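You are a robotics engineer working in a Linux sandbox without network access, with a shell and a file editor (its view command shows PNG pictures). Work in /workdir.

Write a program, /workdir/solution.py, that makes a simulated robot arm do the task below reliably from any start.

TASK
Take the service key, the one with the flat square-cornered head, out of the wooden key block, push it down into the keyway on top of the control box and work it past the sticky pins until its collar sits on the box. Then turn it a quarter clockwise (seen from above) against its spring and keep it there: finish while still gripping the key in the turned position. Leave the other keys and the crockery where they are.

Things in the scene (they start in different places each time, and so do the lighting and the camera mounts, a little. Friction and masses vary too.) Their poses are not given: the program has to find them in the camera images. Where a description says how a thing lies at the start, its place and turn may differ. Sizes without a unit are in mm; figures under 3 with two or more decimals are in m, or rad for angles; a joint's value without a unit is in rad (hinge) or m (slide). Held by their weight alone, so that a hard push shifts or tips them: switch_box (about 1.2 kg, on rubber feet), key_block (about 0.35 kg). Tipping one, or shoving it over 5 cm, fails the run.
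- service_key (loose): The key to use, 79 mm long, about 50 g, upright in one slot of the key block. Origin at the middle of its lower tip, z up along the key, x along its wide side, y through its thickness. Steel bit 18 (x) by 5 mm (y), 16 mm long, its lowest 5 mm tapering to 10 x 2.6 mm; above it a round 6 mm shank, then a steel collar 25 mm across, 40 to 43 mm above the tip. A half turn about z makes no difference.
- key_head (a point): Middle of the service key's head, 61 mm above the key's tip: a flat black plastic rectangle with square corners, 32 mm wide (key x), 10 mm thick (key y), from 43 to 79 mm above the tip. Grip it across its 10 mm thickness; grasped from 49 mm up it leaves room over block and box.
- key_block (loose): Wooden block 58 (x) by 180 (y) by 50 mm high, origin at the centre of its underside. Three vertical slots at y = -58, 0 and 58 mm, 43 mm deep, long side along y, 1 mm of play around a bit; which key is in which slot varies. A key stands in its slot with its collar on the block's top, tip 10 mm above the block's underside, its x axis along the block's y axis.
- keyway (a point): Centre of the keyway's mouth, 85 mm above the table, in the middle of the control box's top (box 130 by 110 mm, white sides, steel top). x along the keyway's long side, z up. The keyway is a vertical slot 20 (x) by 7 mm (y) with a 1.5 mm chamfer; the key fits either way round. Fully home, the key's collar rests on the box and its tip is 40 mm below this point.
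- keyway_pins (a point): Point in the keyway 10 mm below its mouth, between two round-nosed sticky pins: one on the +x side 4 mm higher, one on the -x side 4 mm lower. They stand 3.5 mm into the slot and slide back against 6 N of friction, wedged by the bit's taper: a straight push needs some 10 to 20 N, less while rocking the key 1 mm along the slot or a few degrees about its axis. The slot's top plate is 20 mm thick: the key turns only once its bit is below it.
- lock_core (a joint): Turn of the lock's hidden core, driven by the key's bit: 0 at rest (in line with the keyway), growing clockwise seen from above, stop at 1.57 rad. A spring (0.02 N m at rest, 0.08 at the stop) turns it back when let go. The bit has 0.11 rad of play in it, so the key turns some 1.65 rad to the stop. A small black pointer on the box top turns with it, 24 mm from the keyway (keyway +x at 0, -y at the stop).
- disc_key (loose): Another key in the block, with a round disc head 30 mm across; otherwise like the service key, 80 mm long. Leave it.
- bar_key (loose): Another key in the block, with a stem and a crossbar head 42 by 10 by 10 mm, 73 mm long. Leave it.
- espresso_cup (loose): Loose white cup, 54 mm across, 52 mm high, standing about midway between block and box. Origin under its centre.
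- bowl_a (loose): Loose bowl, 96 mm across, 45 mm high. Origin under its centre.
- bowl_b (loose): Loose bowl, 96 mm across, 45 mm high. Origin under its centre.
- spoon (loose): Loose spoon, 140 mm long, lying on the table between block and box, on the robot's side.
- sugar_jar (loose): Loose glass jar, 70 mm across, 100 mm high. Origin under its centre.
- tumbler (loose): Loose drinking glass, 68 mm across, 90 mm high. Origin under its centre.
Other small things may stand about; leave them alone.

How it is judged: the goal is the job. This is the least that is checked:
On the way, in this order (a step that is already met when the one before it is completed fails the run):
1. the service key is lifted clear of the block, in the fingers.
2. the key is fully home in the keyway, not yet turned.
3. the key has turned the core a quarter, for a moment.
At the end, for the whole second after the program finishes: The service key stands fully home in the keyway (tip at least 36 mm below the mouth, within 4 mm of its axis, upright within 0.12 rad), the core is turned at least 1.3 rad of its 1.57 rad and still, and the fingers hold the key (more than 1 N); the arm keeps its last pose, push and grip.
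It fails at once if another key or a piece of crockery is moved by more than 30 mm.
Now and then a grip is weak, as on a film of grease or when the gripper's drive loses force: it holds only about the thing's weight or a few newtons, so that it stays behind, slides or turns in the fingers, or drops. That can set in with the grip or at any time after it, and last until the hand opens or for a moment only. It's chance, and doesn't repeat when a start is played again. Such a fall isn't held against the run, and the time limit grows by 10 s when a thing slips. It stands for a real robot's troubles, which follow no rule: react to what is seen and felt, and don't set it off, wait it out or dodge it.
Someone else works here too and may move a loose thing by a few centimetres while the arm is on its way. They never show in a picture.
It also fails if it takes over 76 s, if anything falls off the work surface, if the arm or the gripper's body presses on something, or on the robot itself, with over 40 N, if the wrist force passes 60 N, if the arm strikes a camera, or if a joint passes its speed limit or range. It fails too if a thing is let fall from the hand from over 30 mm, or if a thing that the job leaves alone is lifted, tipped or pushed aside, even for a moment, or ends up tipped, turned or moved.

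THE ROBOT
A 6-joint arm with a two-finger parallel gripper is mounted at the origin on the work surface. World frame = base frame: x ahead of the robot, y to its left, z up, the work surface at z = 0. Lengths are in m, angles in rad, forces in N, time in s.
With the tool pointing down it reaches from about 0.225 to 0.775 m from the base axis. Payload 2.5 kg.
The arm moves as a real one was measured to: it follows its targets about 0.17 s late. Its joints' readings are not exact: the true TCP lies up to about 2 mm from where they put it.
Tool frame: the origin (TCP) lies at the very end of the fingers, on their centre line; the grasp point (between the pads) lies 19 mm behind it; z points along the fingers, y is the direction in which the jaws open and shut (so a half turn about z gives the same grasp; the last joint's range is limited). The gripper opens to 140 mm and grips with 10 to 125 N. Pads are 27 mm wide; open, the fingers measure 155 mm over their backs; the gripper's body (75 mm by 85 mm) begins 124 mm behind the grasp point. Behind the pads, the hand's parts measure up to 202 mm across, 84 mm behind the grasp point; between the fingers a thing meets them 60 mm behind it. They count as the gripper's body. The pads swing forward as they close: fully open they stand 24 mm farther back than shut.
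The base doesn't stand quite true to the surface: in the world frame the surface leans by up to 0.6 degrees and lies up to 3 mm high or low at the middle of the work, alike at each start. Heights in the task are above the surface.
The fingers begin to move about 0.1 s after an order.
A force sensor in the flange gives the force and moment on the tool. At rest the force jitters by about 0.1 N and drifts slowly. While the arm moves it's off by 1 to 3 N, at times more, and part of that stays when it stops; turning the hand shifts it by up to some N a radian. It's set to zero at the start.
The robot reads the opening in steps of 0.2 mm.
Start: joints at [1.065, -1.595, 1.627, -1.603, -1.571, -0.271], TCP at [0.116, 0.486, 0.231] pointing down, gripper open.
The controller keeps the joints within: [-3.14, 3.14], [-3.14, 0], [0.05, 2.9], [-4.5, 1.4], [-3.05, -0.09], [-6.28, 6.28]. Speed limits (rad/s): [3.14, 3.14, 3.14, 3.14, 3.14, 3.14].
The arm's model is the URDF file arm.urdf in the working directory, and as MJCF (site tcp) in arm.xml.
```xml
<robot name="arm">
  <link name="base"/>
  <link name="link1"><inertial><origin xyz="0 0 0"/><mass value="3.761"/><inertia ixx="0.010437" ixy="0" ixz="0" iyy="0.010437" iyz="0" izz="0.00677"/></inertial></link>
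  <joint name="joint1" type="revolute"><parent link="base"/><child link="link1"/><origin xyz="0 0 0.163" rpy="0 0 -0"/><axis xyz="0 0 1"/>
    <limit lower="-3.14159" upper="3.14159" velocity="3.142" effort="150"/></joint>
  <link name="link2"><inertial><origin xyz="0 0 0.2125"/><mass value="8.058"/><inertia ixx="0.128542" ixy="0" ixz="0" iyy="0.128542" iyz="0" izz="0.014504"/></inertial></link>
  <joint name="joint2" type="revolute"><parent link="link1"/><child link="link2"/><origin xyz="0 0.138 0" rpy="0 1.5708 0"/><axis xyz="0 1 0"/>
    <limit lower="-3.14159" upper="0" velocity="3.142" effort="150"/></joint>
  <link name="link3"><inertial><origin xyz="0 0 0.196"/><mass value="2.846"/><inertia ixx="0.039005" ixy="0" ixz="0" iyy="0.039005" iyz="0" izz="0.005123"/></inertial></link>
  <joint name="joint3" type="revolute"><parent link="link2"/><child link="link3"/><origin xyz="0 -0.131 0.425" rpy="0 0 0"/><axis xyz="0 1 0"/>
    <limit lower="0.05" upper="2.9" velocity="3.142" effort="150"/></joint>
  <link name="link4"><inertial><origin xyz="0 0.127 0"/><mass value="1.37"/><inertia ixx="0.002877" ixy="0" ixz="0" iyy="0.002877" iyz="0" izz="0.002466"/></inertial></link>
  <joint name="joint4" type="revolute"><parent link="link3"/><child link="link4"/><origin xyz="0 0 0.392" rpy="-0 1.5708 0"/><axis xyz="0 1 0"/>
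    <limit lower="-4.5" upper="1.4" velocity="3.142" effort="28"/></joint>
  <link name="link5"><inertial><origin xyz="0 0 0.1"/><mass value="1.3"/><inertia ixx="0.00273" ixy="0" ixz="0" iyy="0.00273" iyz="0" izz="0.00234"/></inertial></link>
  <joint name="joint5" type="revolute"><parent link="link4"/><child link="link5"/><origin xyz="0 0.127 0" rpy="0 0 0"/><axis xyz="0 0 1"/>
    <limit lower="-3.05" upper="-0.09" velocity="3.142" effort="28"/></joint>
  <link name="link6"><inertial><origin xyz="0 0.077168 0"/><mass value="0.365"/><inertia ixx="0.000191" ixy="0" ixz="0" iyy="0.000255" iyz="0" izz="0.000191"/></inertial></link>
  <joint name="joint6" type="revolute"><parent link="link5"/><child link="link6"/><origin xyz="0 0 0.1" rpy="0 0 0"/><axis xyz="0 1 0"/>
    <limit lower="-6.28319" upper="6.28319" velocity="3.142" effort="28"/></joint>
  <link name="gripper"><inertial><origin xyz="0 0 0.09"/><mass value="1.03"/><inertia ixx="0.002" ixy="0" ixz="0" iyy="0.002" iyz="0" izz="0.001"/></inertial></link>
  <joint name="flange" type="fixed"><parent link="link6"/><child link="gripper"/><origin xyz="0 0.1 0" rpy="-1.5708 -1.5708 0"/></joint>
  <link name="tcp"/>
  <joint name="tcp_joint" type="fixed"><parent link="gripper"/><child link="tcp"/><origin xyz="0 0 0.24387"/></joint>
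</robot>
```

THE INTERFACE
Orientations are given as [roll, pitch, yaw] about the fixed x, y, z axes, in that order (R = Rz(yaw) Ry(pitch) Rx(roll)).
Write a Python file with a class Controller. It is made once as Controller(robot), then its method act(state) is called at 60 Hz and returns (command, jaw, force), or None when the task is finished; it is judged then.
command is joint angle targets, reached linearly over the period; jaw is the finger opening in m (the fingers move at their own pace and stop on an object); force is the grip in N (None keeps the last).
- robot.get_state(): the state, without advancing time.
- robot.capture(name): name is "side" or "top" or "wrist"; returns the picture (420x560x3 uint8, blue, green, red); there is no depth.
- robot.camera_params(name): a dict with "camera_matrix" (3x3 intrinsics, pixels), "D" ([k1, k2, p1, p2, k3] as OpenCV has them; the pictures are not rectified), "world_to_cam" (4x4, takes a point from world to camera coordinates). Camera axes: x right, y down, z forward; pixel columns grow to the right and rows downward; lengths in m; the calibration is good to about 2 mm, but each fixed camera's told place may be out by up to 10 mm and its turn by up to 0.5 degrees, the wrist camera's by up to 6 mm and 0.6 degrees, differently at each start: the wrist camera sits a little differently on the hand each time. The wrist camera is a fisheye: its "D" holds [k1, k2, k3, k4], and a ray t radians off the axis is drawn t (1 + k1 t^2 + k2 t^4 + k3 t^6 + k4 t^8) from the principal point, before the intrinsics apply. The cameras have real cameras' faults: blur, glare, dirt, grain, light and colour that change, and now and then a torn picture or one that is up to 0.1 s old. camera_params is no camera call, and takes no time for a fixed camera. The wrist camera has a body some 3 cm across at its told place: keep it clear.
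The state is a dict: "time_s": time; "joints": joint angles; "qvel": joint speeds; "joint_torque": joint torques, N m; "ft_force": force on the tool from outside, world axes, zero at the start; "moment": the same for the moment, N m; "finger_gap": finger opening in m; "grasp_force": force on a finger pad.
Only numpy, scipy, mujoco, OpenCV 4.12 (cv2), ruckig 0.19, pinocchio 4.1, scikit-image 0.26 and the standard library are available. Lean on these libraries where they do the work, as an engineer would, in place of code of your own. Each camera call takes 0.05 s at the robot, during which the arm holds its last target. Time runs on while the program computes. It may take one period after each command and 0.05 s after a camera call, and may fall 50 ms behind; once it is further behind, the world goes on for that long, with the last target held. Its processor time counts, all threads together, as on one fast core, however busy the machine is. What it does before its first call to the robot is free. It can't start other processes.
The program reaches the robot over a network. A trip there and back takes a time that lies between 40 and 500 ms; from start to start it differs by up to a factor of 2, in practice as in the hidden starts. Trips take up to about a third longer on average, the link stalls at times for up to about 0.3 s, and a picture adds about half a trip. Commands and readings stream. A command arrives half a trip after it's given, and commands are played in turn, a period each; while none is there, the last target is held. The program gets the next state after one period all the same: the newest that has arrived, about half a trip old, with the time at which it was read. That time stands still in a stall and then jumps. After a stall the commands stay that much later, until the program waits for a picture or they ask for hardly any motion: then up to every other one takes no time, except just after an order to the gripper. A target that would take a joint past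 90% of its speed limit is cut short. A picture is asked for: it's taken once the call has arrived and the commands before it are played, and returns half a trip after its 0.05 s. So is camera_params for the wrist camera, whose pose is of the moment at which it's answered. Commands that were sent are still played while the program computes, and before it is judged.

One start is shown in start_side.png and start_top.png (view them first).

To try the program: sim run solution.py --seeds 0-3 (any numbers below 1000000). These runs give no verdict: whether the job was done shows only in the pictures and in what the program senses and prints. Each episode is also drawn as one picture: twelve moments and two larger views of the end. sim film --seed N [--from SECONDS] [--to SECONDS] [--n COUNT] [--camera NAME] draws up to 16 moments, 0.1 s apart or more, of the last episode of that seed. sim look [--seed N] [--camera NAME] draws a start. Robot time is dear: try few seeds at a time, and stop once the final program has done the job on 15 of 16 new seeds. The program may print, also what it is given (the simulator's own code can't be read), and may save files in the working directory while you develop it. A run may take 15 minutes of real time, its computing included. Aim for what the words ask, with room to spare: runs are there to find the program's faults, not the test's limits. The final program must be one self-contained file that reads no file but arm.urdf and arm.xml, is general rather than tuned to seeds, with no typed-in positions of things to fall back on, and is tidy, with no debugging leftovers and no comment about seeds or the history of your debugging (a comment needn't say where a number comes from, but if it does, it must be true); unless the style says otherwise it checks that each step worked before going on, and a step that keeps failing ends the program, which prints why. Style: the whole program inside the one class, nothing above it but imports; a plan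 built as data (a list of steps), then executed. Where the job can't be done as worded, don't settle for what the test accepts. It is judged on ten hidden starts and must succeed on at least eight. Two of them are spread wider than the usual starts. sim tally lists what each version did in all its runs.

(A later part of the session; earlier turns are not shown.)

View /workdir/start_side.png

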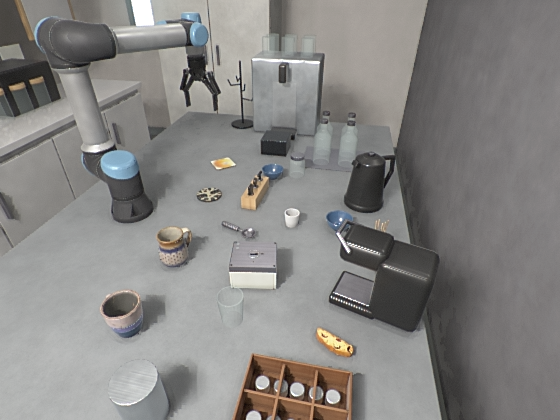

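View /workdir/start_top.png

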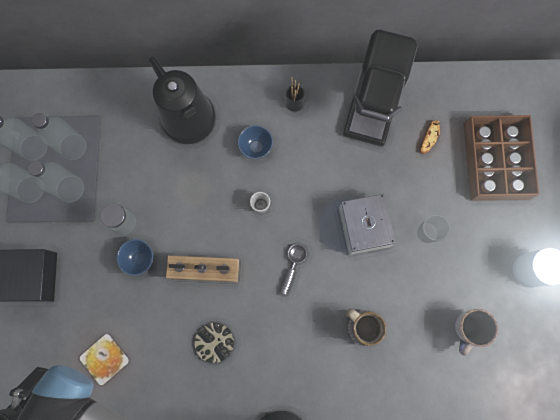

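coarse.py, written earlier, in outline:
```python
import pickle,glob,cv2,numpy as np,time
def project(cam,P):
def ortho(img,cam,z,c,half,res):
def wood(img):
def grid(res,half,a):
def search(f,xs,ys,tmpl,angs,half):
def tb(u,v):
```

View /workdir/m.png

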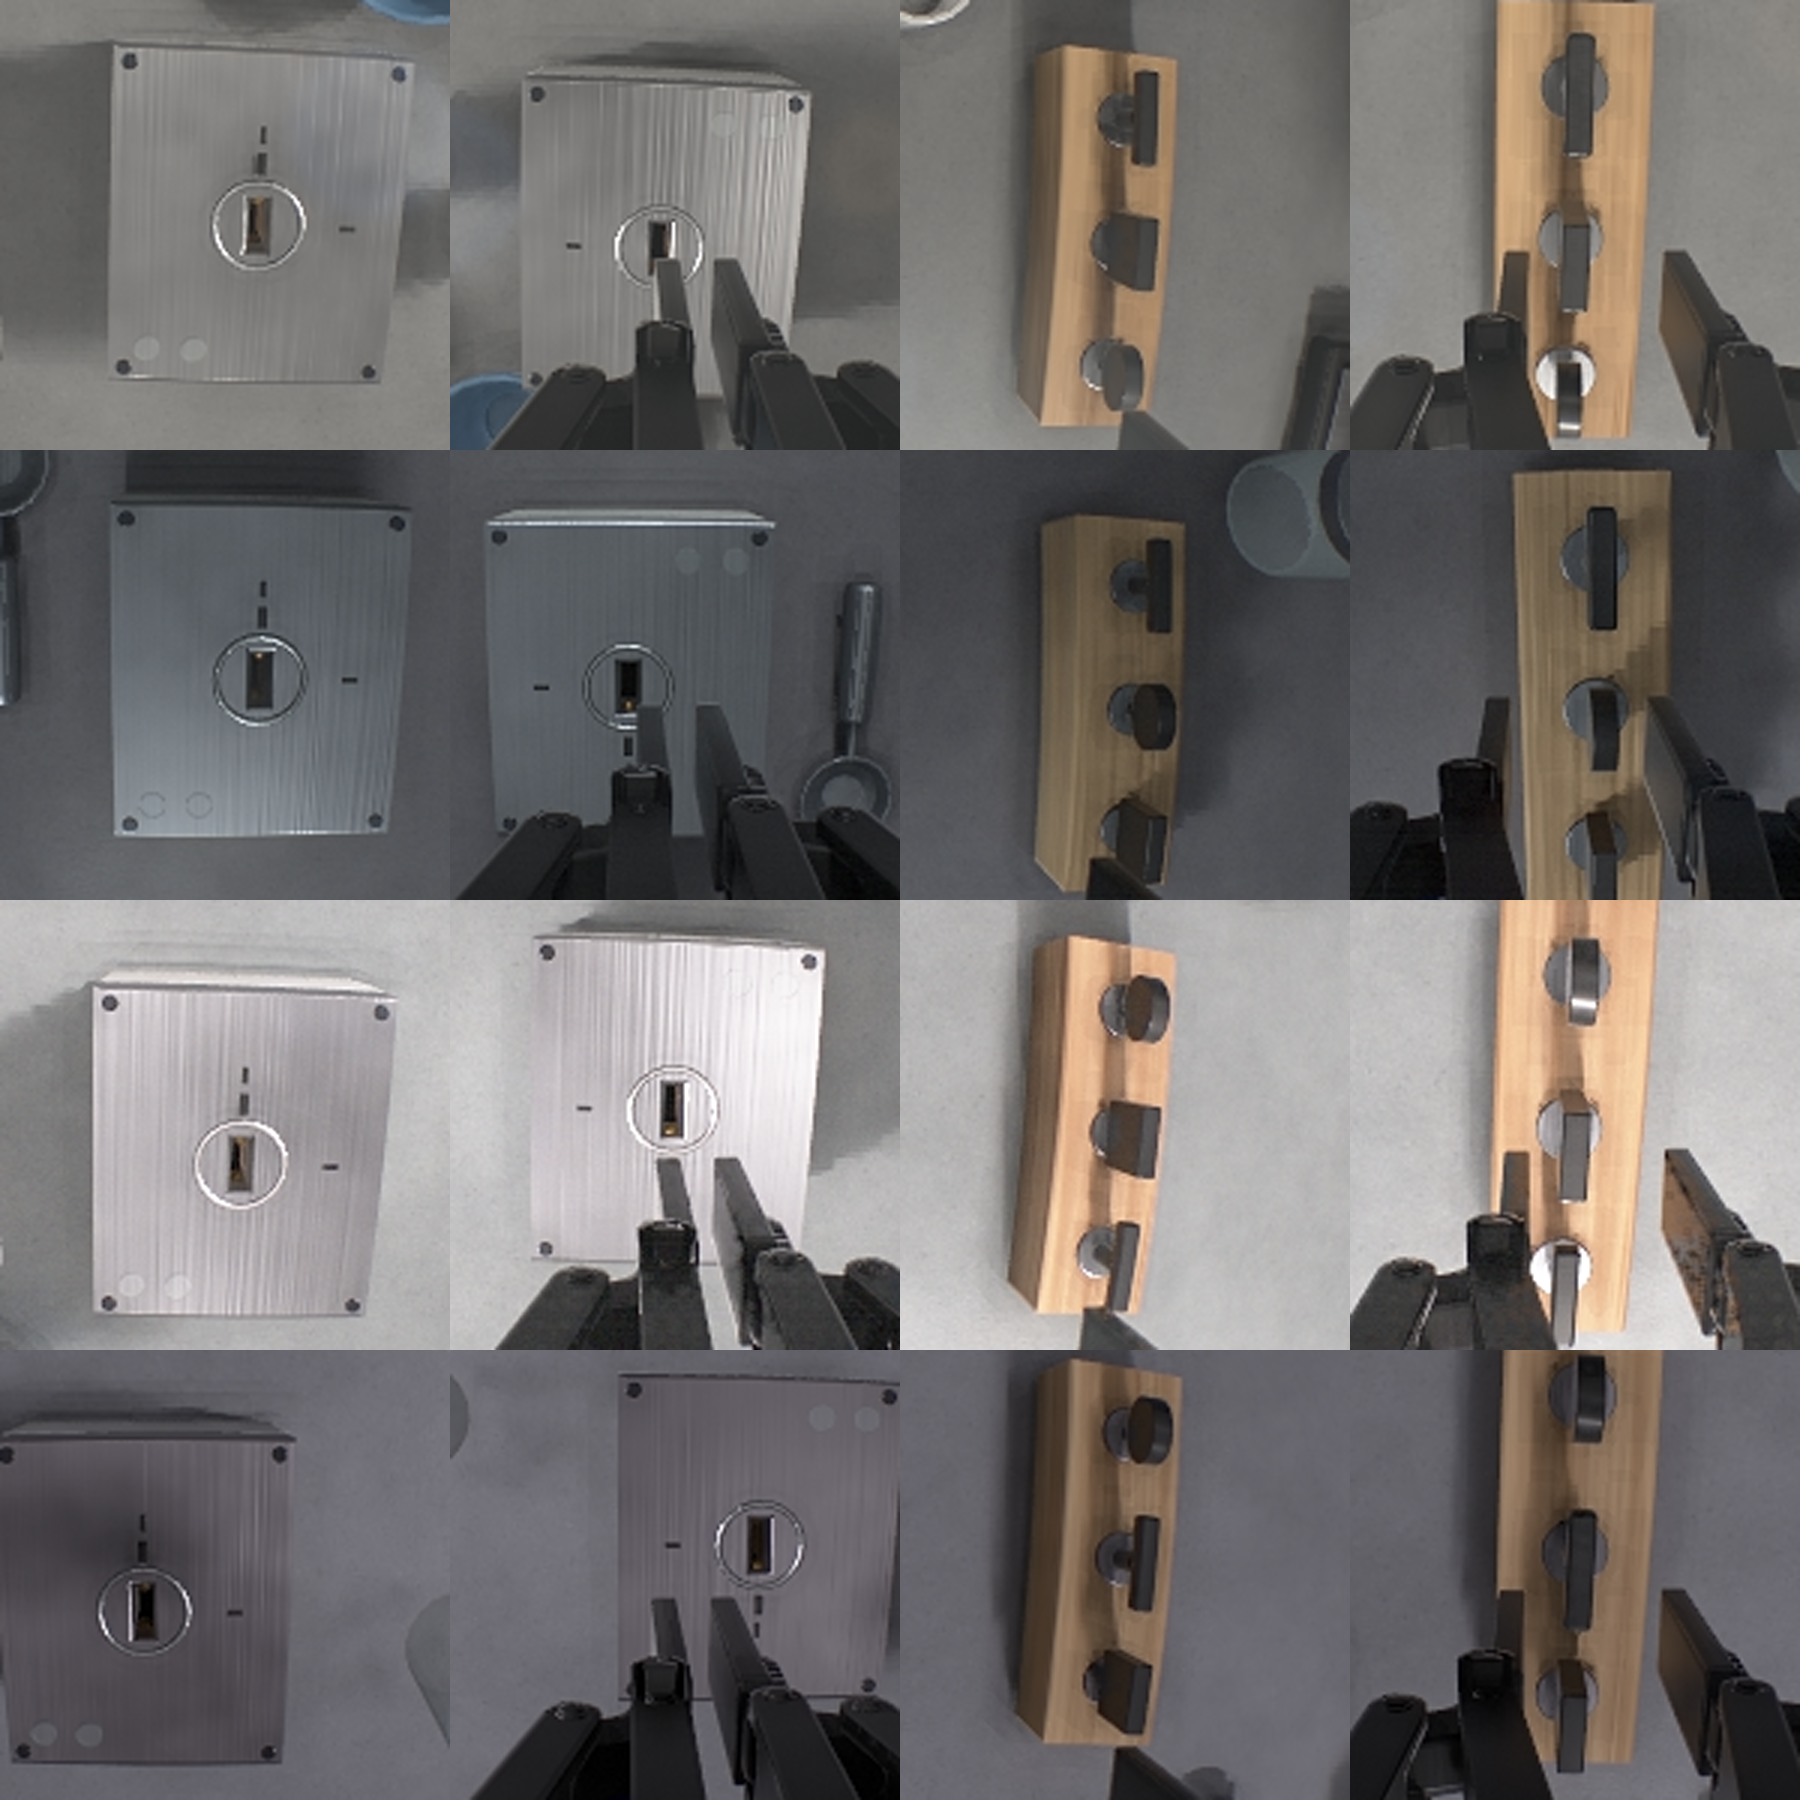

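```bash
cd /workdir; cat > fine.py <<'E'
import pickle,glob,cv2,numpy as np
from coarse import *
from scipy.optimize import least_squares
from scipy.spatial.transform import Rotation as Rot
np.set_printoptions(precision=2,suppress=True,linewidth=150)
SC=np.array([[1,1],[1,-1],[-1,-1],[-1,1]])*[.059,.049]
def R2(a): return np.array([[np.cos(a),-np.sin(a)],[np.sin(a),np.cos(a)]])
def meas(s,c):
    g=cv2.cvtColor(s['img'],cv2.COLOR_BGR2GRAY).astype(np.float32)
    res=.0005
    o,xs,ys=ortho(g,s['cam'],.085,c[:2],(.14,.14),res)
    u,v=grid(res,.0042,0);r=np.hypot(u,v);t=np.clip((r-.0026)/.001+.5,0,1).astype(np.float32)
    n=cv2.matchTemplate(o,t,cv2.TM_CCOEFF_NORMED);n=np.pad(n,len(t)//2)
    f=cv2.dilate(np.clip(n,0,1)**3,np.ones((5,5)))[::2,::2]
    best=(0,)
    for a in c[2]+np.arange(-.25,.25,.02):
        sc=sum(np.roll(f,(-int(round(p[1]/.001)),-int(round(p[0]/.001))),(0,1)) for p in SC@R2(a).T)
        _,m,_,l=cv2.minMaxLoc(sc)
        if m>best[0]:best=(m,xs[2*l[0]],ys[2*l[1]],a)
    out=[];q=[]
    for p in SC@R2(best[3]).T+best[1:3]:
        i,j=int(round((p[1]-ys[0])/res)),int(round((p[0]-xs[0])/res))
        w=n[i-6:i+7,j-6:j+7];a,b=np.unravel_index(w.argmax(),w.shape);i+=a-6;j+=b-6
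        di=.5*(n[i-1,j]-n[i+1,j])/(n[i-1,j]+n[i+1,j]-2*n[i,j]);dj=.5*(n[i,j-1]-n[i,j+1])/(n[i,j-1]+n[i,j+1]-2*n[i,j])
        out.append(project(s['cam'],np.array([[xs[j]+dj*res,ys[i]+di*res,.085]]))[0]);q.append(n[i,j])
    return np.array(out),np.array(q),best
def SE(x):
    T=np.eye(4);T[:3,:3]=Rot.from_rotvec(x[3:]).as_matrix();T[:3,3]=x[:3];return T
def camfix(s,x):
    c=dict(s['cam']);c['world_to_cam']=c['world_to_cam']@s['T']@np.linalg.inv(SE(x))@np.linalg.inv(s['T']);return c
def SE2(x):
    A=np.eye(4);A[:3,3]=[.0785,-.0175,-.2243];return A@SE(x)@np.linalg.inv(A)
def camfix(s,x):
    c=dict(s['cam']);c['world_to_cam']=c['world_to_cam']@s['T']@np.linalg.inv(SE2(x))@np.linalg.inv(s['T']);return c
def bundle(S,M,b0,free=False):
    def f(x):
        P=np.c_[SC+np.sign(SC)*x[12:14],np.zeros(4)]@Rot.from_euler('ZYX',x[9:12]).as_matrix().T+x[6:9]
        r=[((project(camfix(s,x[:6]),P)-m[0])[m[1]>.8]).ravel()/.15 for s,m in zip(S,M)]
        return np.r_[np.concatenate(r),x[:3]/.004,x[3:6]/.006,x[10:12]/.006,(x[8]-.085)/.004,x[12:14]/(.002 if free else 1e-5)]
    r=least_squares(f,np.r_[np.zeros(6),b0[0],b0[1],.085,b0[2],0,0,0,0],x_scale=.001)
    return r.x,r.fun
if __name__=='__main__':
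  for i,f in enumerate(sorted(glob.glob('data/g_*.pkl'))):
    d=pickle.load(open(f,'rb'));S=d['shots'][:5];M=[meas(s,d['box']) for s in S]
    for m in M: print(m[1],np.array(m[2])*[1,1e3,1e3,57.3])
    for sel,free in(([1,2,3],False),([1,3],False),([2,3],False),([1,2,3,4],False),([1,2,3,4],True),([0,1,2,3,4],False),([0,1,2,3,4],True)):
        x,r=bundle([S[k] for k in sel],[M[k] for k in sel],M[2][2][1:],free)
        print(sel,x*1e3,'rms px %.2f'%(r[:-11].std()*.15),(SE2(x[:6])@[0,0,.05,1]-[0,0,.05,1])[:3]*1e3)
E
python3 fine.py
```

```text
[0.93 0.91 0.87 0.88] [  2.91 635.   189.   -16.72]
[0.95 0.93 0.93 0.88] [  3.13 645.   183.   -16.72]
[0.89 0.9  0.89 0.92] [  2.91 651.   180.   -16.72]
[0.83 0.89 0.95 0.88] [  2.84 655.   185.   -16.72]
[0.41 0.73 0.94 0.88] [  1.97 655.   186.   -16.72]
[1, 2, 3] [   4.14   -1.07   -0.28    3.94    1.24    0.03  650.54  184.61   84.72 -297.83    4.52    3.36    0.     -0.  ] rms px 0.08 [ 4.48 -2.16 -0.12]
[1, 3] [   3.52   -1.     -0.39    4.22    3.56    0.04  650.54  184.58   84.61 -297.89    4.79    0.75    0.     -0.  ] rms px 0.06 [ 4.5  -2.16 -0.05]
[2, 3] [   4.81   -1.55   -0.14    1.92   -1.25    0.08  650.61  184.64   84.86 -297.43    1.25    5.04    0.     -0.  ] rms px 0.05 [ 4.47 -2.08 -0.21]
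[1, 2, 3, 4] [   4.2    -1.09   -0.26    3.88    0.99    0.03  650.54  184.61   84.74 -297.81    4.46    3.36    0.     -0.  ] rms px 0.08 [ 4.47 -2.16 -0.11]
[1, 2, 3, 4] [   4.1    -0.95    0.39    4.08    0.1     0.01  650.54  184.66   85.39 -297.77    4.91    2.5    -0.22   -0.25] rms px 0.07 [ 4.13 -2.07  0.47]
[0, 1, 2, 3, 4] [  17.93  -51.31    8.8  -184.22  -51.73    8.66  649.69  185.61   93.94 -329.29  -24.49  -10.12   -0.01   -0.  ] rms px 2.22 [ 3.64 -2.49 -3.39]
[0, 1, 2, 3, 4] [  -9.81  -34.71   33.52 -168.56  -13.83    6.79  649.4   187.15  118.6  -326.4   -26.84   -2.29  -12.08   -9.77] rms px 1.96 [-13.84  10.42  25.64]
[0.84 0.87 0.88 0.78] [   2.41  424.   -108.     17.43]
[0.91 0.92 0.88 0.88] [   2.91  423.   -101.     17.43]
[0.85 0.88 0.86 0.85] [   2.55  424.   -108.     17.43]
[0.87 0.85 0.89 0.9 ] [   2.71  431.   -106.     17.43]
[0.12 0.84 0.9  0.89] [   2.03  431.   -107.     17.43]
[1, 2, 3] [   2.86    2.68    0.16   -3.16   -0.04   -0.59  426.82 -103.75   85.16  309.26    3.84    2.64   -0.      0.  ] rms px 0.09 [2.86 3.59 0.1 ]
[1, 3] [   3.7     3.08    0.41   -1.73   -3.22   -0.69  426.83 -103.75   85.41  309.58    2.63    5.51   -0.      0.  ] rms px 0.06 [2.83 3.61 0.12]
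[2, 3] [   2.35    3.2     0.03   -1.32    1.93   -0.66  426.81 -103.73   85.03  309.22    6.11    1.77   -0.      0.  ] rms px 0.09 [2.89 3.61 0.16]
[1, 2, 3, 4] [   3.06    2.8     0.19   -2.75   -0.73   -0.62  426.84 -103.75   85.19  308.95    5.32    3.18   -0.      0.  ] rms px 0.09 [2.87 3.6  0.09]
[1, 2, 3, 4] [   2.1     2.81    0.53   -2.85    1.67   -0.58  426.81 -103.73   85.53  309.08    4.2     5.59   -0.29   -0.06] rms px 0.05 [2.57 3.64 0.61]
[0, 1, 2, 3, 4] [   2.93    3.11    0.15   -1.66   -0.24   -0.67  426.85 -103.74   85.15  309.27    5.27    2.59   -0.      0.  ] rms px 0.09 [2.87 3.61 0.1 ]
[0, 1, 2, 3, 4] [   2.33    3.2     0.48   -1.43    0.99   -0.66  426.82 -103.73   85.48  309.45    4.1     4.98   -0.25   -0.03] rms px 0.06 [2.62 3.65 0.53]
[0.93 0.92 0.9  0.92] [  3.07 553.   236.   -19.72]
[0.93 0.91 0.88 0.85] [  2.85 549.   241.   -19.72]
[0.92 0.91 0.9  0.9 ] [  2.97 553.   236.   -19.72]
[0.88 0.91 0.94 0.89] [  2.98 558.   241.   -19.72]
[0.3  0.91 0.92 0.9 ] [  2.28 557.   241.   -19.72]
[1, 2, 3] [   3.47   -2.63    1.36   -4.64    0.19    0.33  553.22  240.6    86.37 -342.86    7.36    2.68   -0.      0.  ] rms px 0.08 [ 3.52 -1.39  1.29]
[1, 3] [   3.18   -1.8     1.2    -1.51    1.36    0.19  553.23  240.58   86.2  -342.5     5.53    3.31   -0.      0.  ] rms px 0.06 [ 3.55 -1.4   1.28]
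[2, 3] [   3.31   -2.14    1.34   -3.07    0.92    0.25  553.24  240.67   86.34 -342.34    8.19    2.74    0.     -0.  ] rms px 0.07 [ 3.56 -1.31  1.36]
[1, 2, 3, 4] [   3.32   -2.78    1.34   -5.17    0.72    0.36  553.21  240.6    86.34 -343.07    6.92    2.71   -0.      0.  ] rms px 0.07 [ 3.51 -1.39  1.3 ]
[1, 2, 3, 4] [   3.28   -2.78    1.38   -5.2     0.76    0.36  553.22  240.6    86.39 -343.07    6.9     2.74   -0.02   -0.01] rms px 0.07 [ 3.49 -1.39  1.35]
[0, 1, 2, 3, 4] [   3.83   -3.74    1.48   -8.63   -1.09    0.5   553.2   240.62   86.48 -343.58    6.46    2.87    0.     -0.  ] rms px 0.07 [ 3.52 -1.42  1.23]
[0, 1, 2, 3, 4] [   3.56   -3.67    1.81   -8.57   -0.86    0.5   553.23  240.62   86.81 -343.59    6.57    2.7    -0.13   -0.13] rms px 0.07 [ 3.32 -1.36  1.58]
[0.89 0.91 0.92 0.9 ] [   2.96  577.   -221.      2.43]
[0.93 0.94 0.86 0.89] [   2.71  577.   -221.      3.57]
[0.89 0.91 0.9  0.91] [   2.92  578.   -221.      3.57]
[0.85 0.93 0.94 0.91] [   2.91  578.   -220.      2.43]
[0.88 0.57 0.94 0.92] [   2.39  578.   -220.      3.57]
[1, 2, 3] [  -0.93   -0.87    0.93   -2.73    3.95    0.19  577.58 -220.59   85.92   49.68    2.45    7.48    0.     -0.  ] rms px 0.06 [ 0.15 -0.14  1.19]
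[1, 3] [  -0.76   -1.03    1.     -3.24    3.32    0.21  577.6  -220.61   86.     49.32    1.67    7.39    0.     -0.  ] rms px 0.06 [ 0.15 -0.15  1.2 ]
[2, 3] [  -0.32    0.03    0.94    0.33    1.88    0.01  577.57 -220.53   85.94   50.22    1.79    4.05   -0.      0.  ] rms px 0.05 [ 0.2  -0.07  1.09]
[1, 2, 3, 4] [  -0.81   -0.81    0.94   -2.48    3.56    0.17  577.59 -220.59   85.93   49.66    3.11    7.41    0.      0.  ] rms px 0.06 [ 0.16 -0.14  1.17]
[1, 2, 3, 4] [  -0.45   -0.94    0.31   -2.67    3.52    0.18  577.52 -220.44   85.3    49.64    3.08    7.3     0.27    0.22] rms px 0.06 [ 0.52 -0.22  0.54]
[0, 1, 2, 3, 4] [   0.03   -0.95    1.08   -3.04    0.52    0.16  577.59 -220.56   86.08   49.8     2.82    6.91    0.     -0.  ] rms px 0.08 [ 0.17 -0.13  1.07]
[0, 1, 2, 3, 4] [  -0.37   -0.84    1.72   -2.94    0.69    0.16  577.66 -220.71   86.72   49.81    2.86    6.84   -0.26   -0.23] rms px 0.07 [-0.19 -0.04  1.73]
```

```bash
cd /workdir; cat > blk.py <<'E'
from fine import *
import itertools,time
from scipy.ndimage import map_coordinates
def cuboid(x,y,z0,z1): return np.array(list(itertools.product((-x,x),(-y,y),(z0,z1))))
a=np.linspace(0,2*np.pi,20,endpoint=False);c,s_=np.cos(a),np.sin(a)
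BLOCK=cuboid(.029,.09,0,.05)
COL=np.vstack([np.c_[.0125*c,.0125*s_,0*a+z] for z in(.05,.053)])
KEYS={'service':[cuboid(.005,.016,.053,.089)],'disc':[np.vstack([np.c_[0*a+x,.015*c,.075+.015*s_] for x in(-.005,.005)]),cuboid(.003,.003,.053,.062)],'bar':[cuboid(.005,.021,.073,.083),cuboid(.004,.004,.053,.073)]}
def place(P,p): return P@Rot.from_euler('z',p[3]).as_matrix().T+p[:3]
def woodimg(im):
    f=im.astype(np.float32);k=np.median(f[...,2]/(f[...,0]+1));return f[...,2]-k*f[...,0]
def outline(cam,P,p,step=.003):
    T=cam['world_to_cam'];q=place(P,p)@T[:3,:3].T+T[:3,3]
    h=P[cv2.convexHull((q[:,:2]/q[:,2:]).astype(np.float32),returnPoints=False)[:,0]]
    A=[];B=[]
    for u,v in zip(h,np.roll(h,-1,0)):
        L=np.linalg.norm(v-u);n=max(1,int(L/step));A.append(u+np.outer((np.arange(n)+.5)/n,v-u));B.append(np.tile((v-u)/L,(n,1)))
    return np.vstack(A),np.vstack(B)
def fit(w,cam,P,p,free,reach,sign=1,step=.003):
    p=np.array(p,float)
    for r in reach:
        A,B=outline(cam,P,p,step);u=project(cam,place(A,p));t=project(cam,place(A+1e-4*B,p))-u;t/=np.linalg.norm(t,axis=1)[:,None]
        n=np.c_[t[:,1],-t[:,0]];o=np.arange(-r,r+.01,.25)
        g=sum(sg*map_coordinates(w,(u[:,None]+(o-sg*1.)[None,:,None]*n[:,None]).transpose(2,0,1)[::-1],order=1) for sg in(1,-1))*sign
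        k=g.argmax(1);m=g.max(1);ww=np.clip(g-.6*m[:,None],0,None)*(abs(o[None]-o[k][:,None])<2);off=(ww*o).sum(1)/(ww.sum(1)+1e-9)
        ok=m>.3*np.percentile(m,75);e=u+off[:,None]*n
        def f(x):
            q=p.copy();q[free]=x;return (((project(cam,place(A[ok],q))-e[ok])*n[ok]).sum(1))
        R=least_squares(f,p[free],loss='cauchy',f_scale=max(.3,r/8),x_scale=.001);p[free]=R.x
    return p,(abs(R.fun)<.7).sum()/len(A),R.fun.mean(),u
def mask(cam,parts,p):
    m=np.zeros((420,560),np.uint8)
    for P in parts: cv2.fillConvexPoly(m,cv2.convexHull(np.round(project(cam,place(P,p))*16).astype(np.int32)),1,cv2.LINE_8,4)
    return m>0
if __name__=='__main__':
  rows=[]
  for i,f in enumerate(sorted(glob.glob('data/g_*.pkl'))):
    d=pickle.load(open(f,'rb'));S=d['shots'][1:4];M=[meas(s,d['box']) for s in S];x,_=bundle(S,M,M[1][2][1:]);print('boxz',x[8],x[6:8]);row=[]
    for s in d['shots'][5:]:
        cam=camfix(s,x[:6]);w=woodimg(s['img']);t0=time.time()
        p,q,mu,u=fit(w,cam,BLOCK,[d['blk'][0],d['blk'][1],0,d['blk'][2]],[0,1,2,3],(16,8,3,2));print(s['tag'],p*1e3,q,mu,time.time()-t0)
        im=cv2.resize(s['img'],None,fx=3,fy=3);c0=u.mean(0).astype(int)*3
        for v in u: cv2.circle(im,tuple(np.round(v*3+1).astype(int)),1,(0,255,0),-1)
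        lvl=np.median(w[mask(cam,[BLOCK],p)]);nw=1-np.clip((w/lvl-.2)/.3,0,1);sc=[]
        for y in(-.058,0,.058):
            ms=[mask(cam,[P+[0,y,0] for P in v+[COL]],p) for v in KEYS.values()];U=np.any(ms,0)&mask(cam,[BLOCK],p)
            sc.append([abs(m[U]-nw[U]).sum() for m in ms])
        sc=np.array(sc);pm=sorted((sum(sc[j,k] for j,k in enumerate(pp)),pp) for pp in itertools.permutations(range(3)));print('   ',sc.round().tolist(),pm[0],pm[1])
        y=(pm[0][1].index(0)-1)*.058;p0=np.r_[place(np.array([0,y,0]),p),p[3]]
        pk,q,mu,u=fit(w,cam,KEYS['service'][0],p0,[0,1],(3,2),-1,.0015);print('    key',p0*1e3,(pk-p0)*1e3,q,mu)
        for v in u: cv2.circle(im,tuple(np.round(v*3+1).astype(int)),1,(0,0,255),-1)
        row.append(im[c0[1]-280:c0[1]+280,c0[0]-200:c0[0]+200])
    rows.append(np.hstack(row))
  cv2.imwrite('m.png',np.vstack(rows[:3]))
E
python3 blk.py
python3 - <<'E'
import pickle,glob,numpy as np,cv2
from coarse import *
d=pickle.load(open(sorted(glob.glob('/workdir/data/g_*.pkl'))[0],'rb'))
def ray(c,u):
    K=c['camera_matrix'];f=cv2.fisheye.undistortPoints if len(c['D'])==4 else cv2.undistortPoints
    p=f(np.array([[u]],float),K,c['D'])[0,0];T=np.linalg.inv(c['world_to_cam']);v=T[:3,:3]@[*p,1];return T[:3,3],v/np.linalg.norm(v)
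def tri(l):
    A=0;b=0
    for o,v in l: P=np.eye(3)-np.outer(v,v);A=A+P;b=b+P@o
    return np.linalg.solve(A,b)
S=d['shots']
print('kettle knob',tri([ray(S[0]['cam'],(488,150)),ray(S[1]['cam'],(156,15)),ray(S[2]['cam'],(528,153))]))
E
```

View /workdir/m.png

```text
boxz 0.08471749317035067 [0.65 0.18]
id [ 657.17  -88.41   -2.6  -282.47] 0.8631578947368421 0.09364990544160243 0.11985468864440918
    [[185.0, 127.0, 167.0], [179.0, 123.0, 202.0], [224.0, 179.0, 167.0]] (np.float32(472.9701), (1, 0, 2)) (np.float32(474.8858), (0, 1, 2))
    key [ 657.17  -88.41   -2.6  -282.47] [-0.9  -0.75  0.    0.  ] 0.45 0.06126058365247934
blk [ 656.93  -86.86   -2.51 -279.78] 0.9810126582278481 0.014602408654811367 0.06094551086425781
    [[104.0, 93.0, 86.0], [120.0, 124.0, 146.0], [114.0, 134.0, 93.0]] (np.float32(305.9842), (1, 0, 2)) (np.float32(320.42596), (0, 1, 2))
    key [ 656.93  -86.86   -2.51 -279.78] [ 0.43 -0.11  0.    0.  ] 0.46 -0.20895239209865002
blk2 [ 656.63  -87.01   -2.75 -280.25] 0.8037974683544303 -0.024132618303038113 0.06122088432312012
    [[120.0, 103.0, 95.0], [166.0, 150.0, 181.0], [131.0, 157.0, 113.0]] (np.float32(376.002), (2, 1, 0)) (np.float32(381.9473), (1, 0, 2))
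    key [ 672.67  -31.27   -2.75 -280.25] [1.83 2.65 0.   0.  ] 0.55 -0.03579202611060967
boxz 0.08515802988735721 [ 0.43 -0.1 ]
id [476.1  288.97  -0.06 -58.33] 0.9315789473684211 0.024530262066000286 0.0803987979888916
    [[174.0, 151.0, 165.0], [184.0, 109.0, 213.0], [206.0, 166.0, 141.0]] (np.float32(423.69775), (0, 1, 2)) (np.float32(475.2033), (1, 0, 2))
    key [472.72 231.07  -0.06 -58.33] [-1.62 -0.98  0.    0.  ] 0.3 -0.009835795924651784
blk [475.83 289.23   0.12 -60.16] 0.9842105263157894 0.030046650650391606 0.07478833198547363
    [[138.0, 120.0, 113.0], [161.0, 80.0, 165.0], [108.0, 127.0, 89.0]] (np.float32(300.79654), (2, 1, 0)) (np.float32(307.51428), (0, 1, 2))
    key [479.32 347.13   0.12 -60.16] [1.2  3.19 0.   0.  ] 0.57 -0.10682965360013916
blk2 [475.69 289.03  -0.01 -59.38] 0.8789473684210526 0.055996936916535574 0.07771039009094238
    [[160.0, 139.0, 132.0], [190.0, 99.0, 209.0], [122.0, 150.0, 112.0]] (np.float32(352.61807), (2, 1, 0)) (np.float32(371.04184), (0, 1, 2))
    key [479.13 346.93  -0.01 -59.38] [1.37 3.23 0.   0.  ] 0.54 -0.0011562624730884425
boxz 0.08637109034467373 [0.55 0.24]
id [ 482.27 -194.35   -1.47  127.58] 0.9263157894736842 0.051492525278067386 0.07362484931945801
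    [[263.0, 211.0, 186.0], [259.0, 200.0, 296.0], [304.0, 219.0, 317.0]] (np.float32(664.3181), (2, 0, 1)) (np.float32(690.8853), (2, 1, 0))
    key [ 482.27 -194.35   -1.47  127.58] [-1.74 -0.52  0.    0.  ] 0.53 0.0005477514118390308
blk [ 481.27 -193.46   -1.51  131.75] 0.9810126582278481 -0.002232730879117005 0.06207609176635742
    [[118.0, 107.0, 94.0], [159.0, 135.0, 183.0], [142.0, 94.0, 219.0]] (np.float32(346.70673), (2, 0, 1)) (np.float32(371.3655), (2, 1, 0))
    key [ 481.27 -193.46   -1.51  131.75] [1.75 0.27 0.   0.  ] 0.38 0.30603736322049196
blk2 [ 481.18 -193.62   -1.82  132.04] 0.8164556962025317 -0.008107384656265995 0.0639498233795166
    [[115.0, 95.0, 79.0], [188.0, 165.0, 220.0], [180.0, 112.0, 258.0]] (np.float32(378.5779), (2, 0, 1)) (np.float32(423.35965), (2, 1, 0))
    key [ 481.18 -193.62   -1.82  132.04] [1.73 0.16 0.   0.  ] 0.33 0.4107969781106433
boxz 0.08592168839170473 [ 0.58 -0.22]
id [ 414.33  214.26    0.31 -214.29] 1.0 0.03227290597905686 0.06302833557128906
    [[287.0, 219.0, 299.0], [252.0, 203.0, 198.0], [296.0, 203.0, 311.0]] (np.float32(688.1386), (0, 2, 1)) (np.float32(713.56354), (1, 2, 0))
    key [ 402.    157.59    0.31 -214.29] [-0.82 -0.25  0.    0.  ] 0.52 0.33562474795143354
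blk [ 414.31  215.15    0.51 -211.93] 0.9810126582278481 0.026847691395889606 0.06559872627258301
    [[129.0, 124.0, 110.0], [100.0, 124.0, 115.0], [129.0, 85.0, 214.0]] (np.float32(294.1411), (2, 0, 1)) (np.float32(328.40833), (0, 2, 1))
    key [ 414.31  215.15    0.51 -211.93] [ 0.34 -0.51  0.    0.  ] 0.59 -0.18911392066792357
blk2 [ 414.07  215.04    0.61 -213.31] 0.7974683544303798 0.006304960110383915 0.06595826148986816
    [[169.0, 152.0, 135.0], [123.0, 150.0, 133.0], [164.0, 96.0, 251.0]] (np.float32(353.84512), (2, 0, 1)) (np.float32(398.36917), (0, 2, 1))
    key [ 414.07  215.04    0.61 -213.31] [ 1.13 -2.5   0.    0.  ] 0.45 -0.06576263505021941
kettle knob [0.84970419 0.24339931 0.22190742]
```

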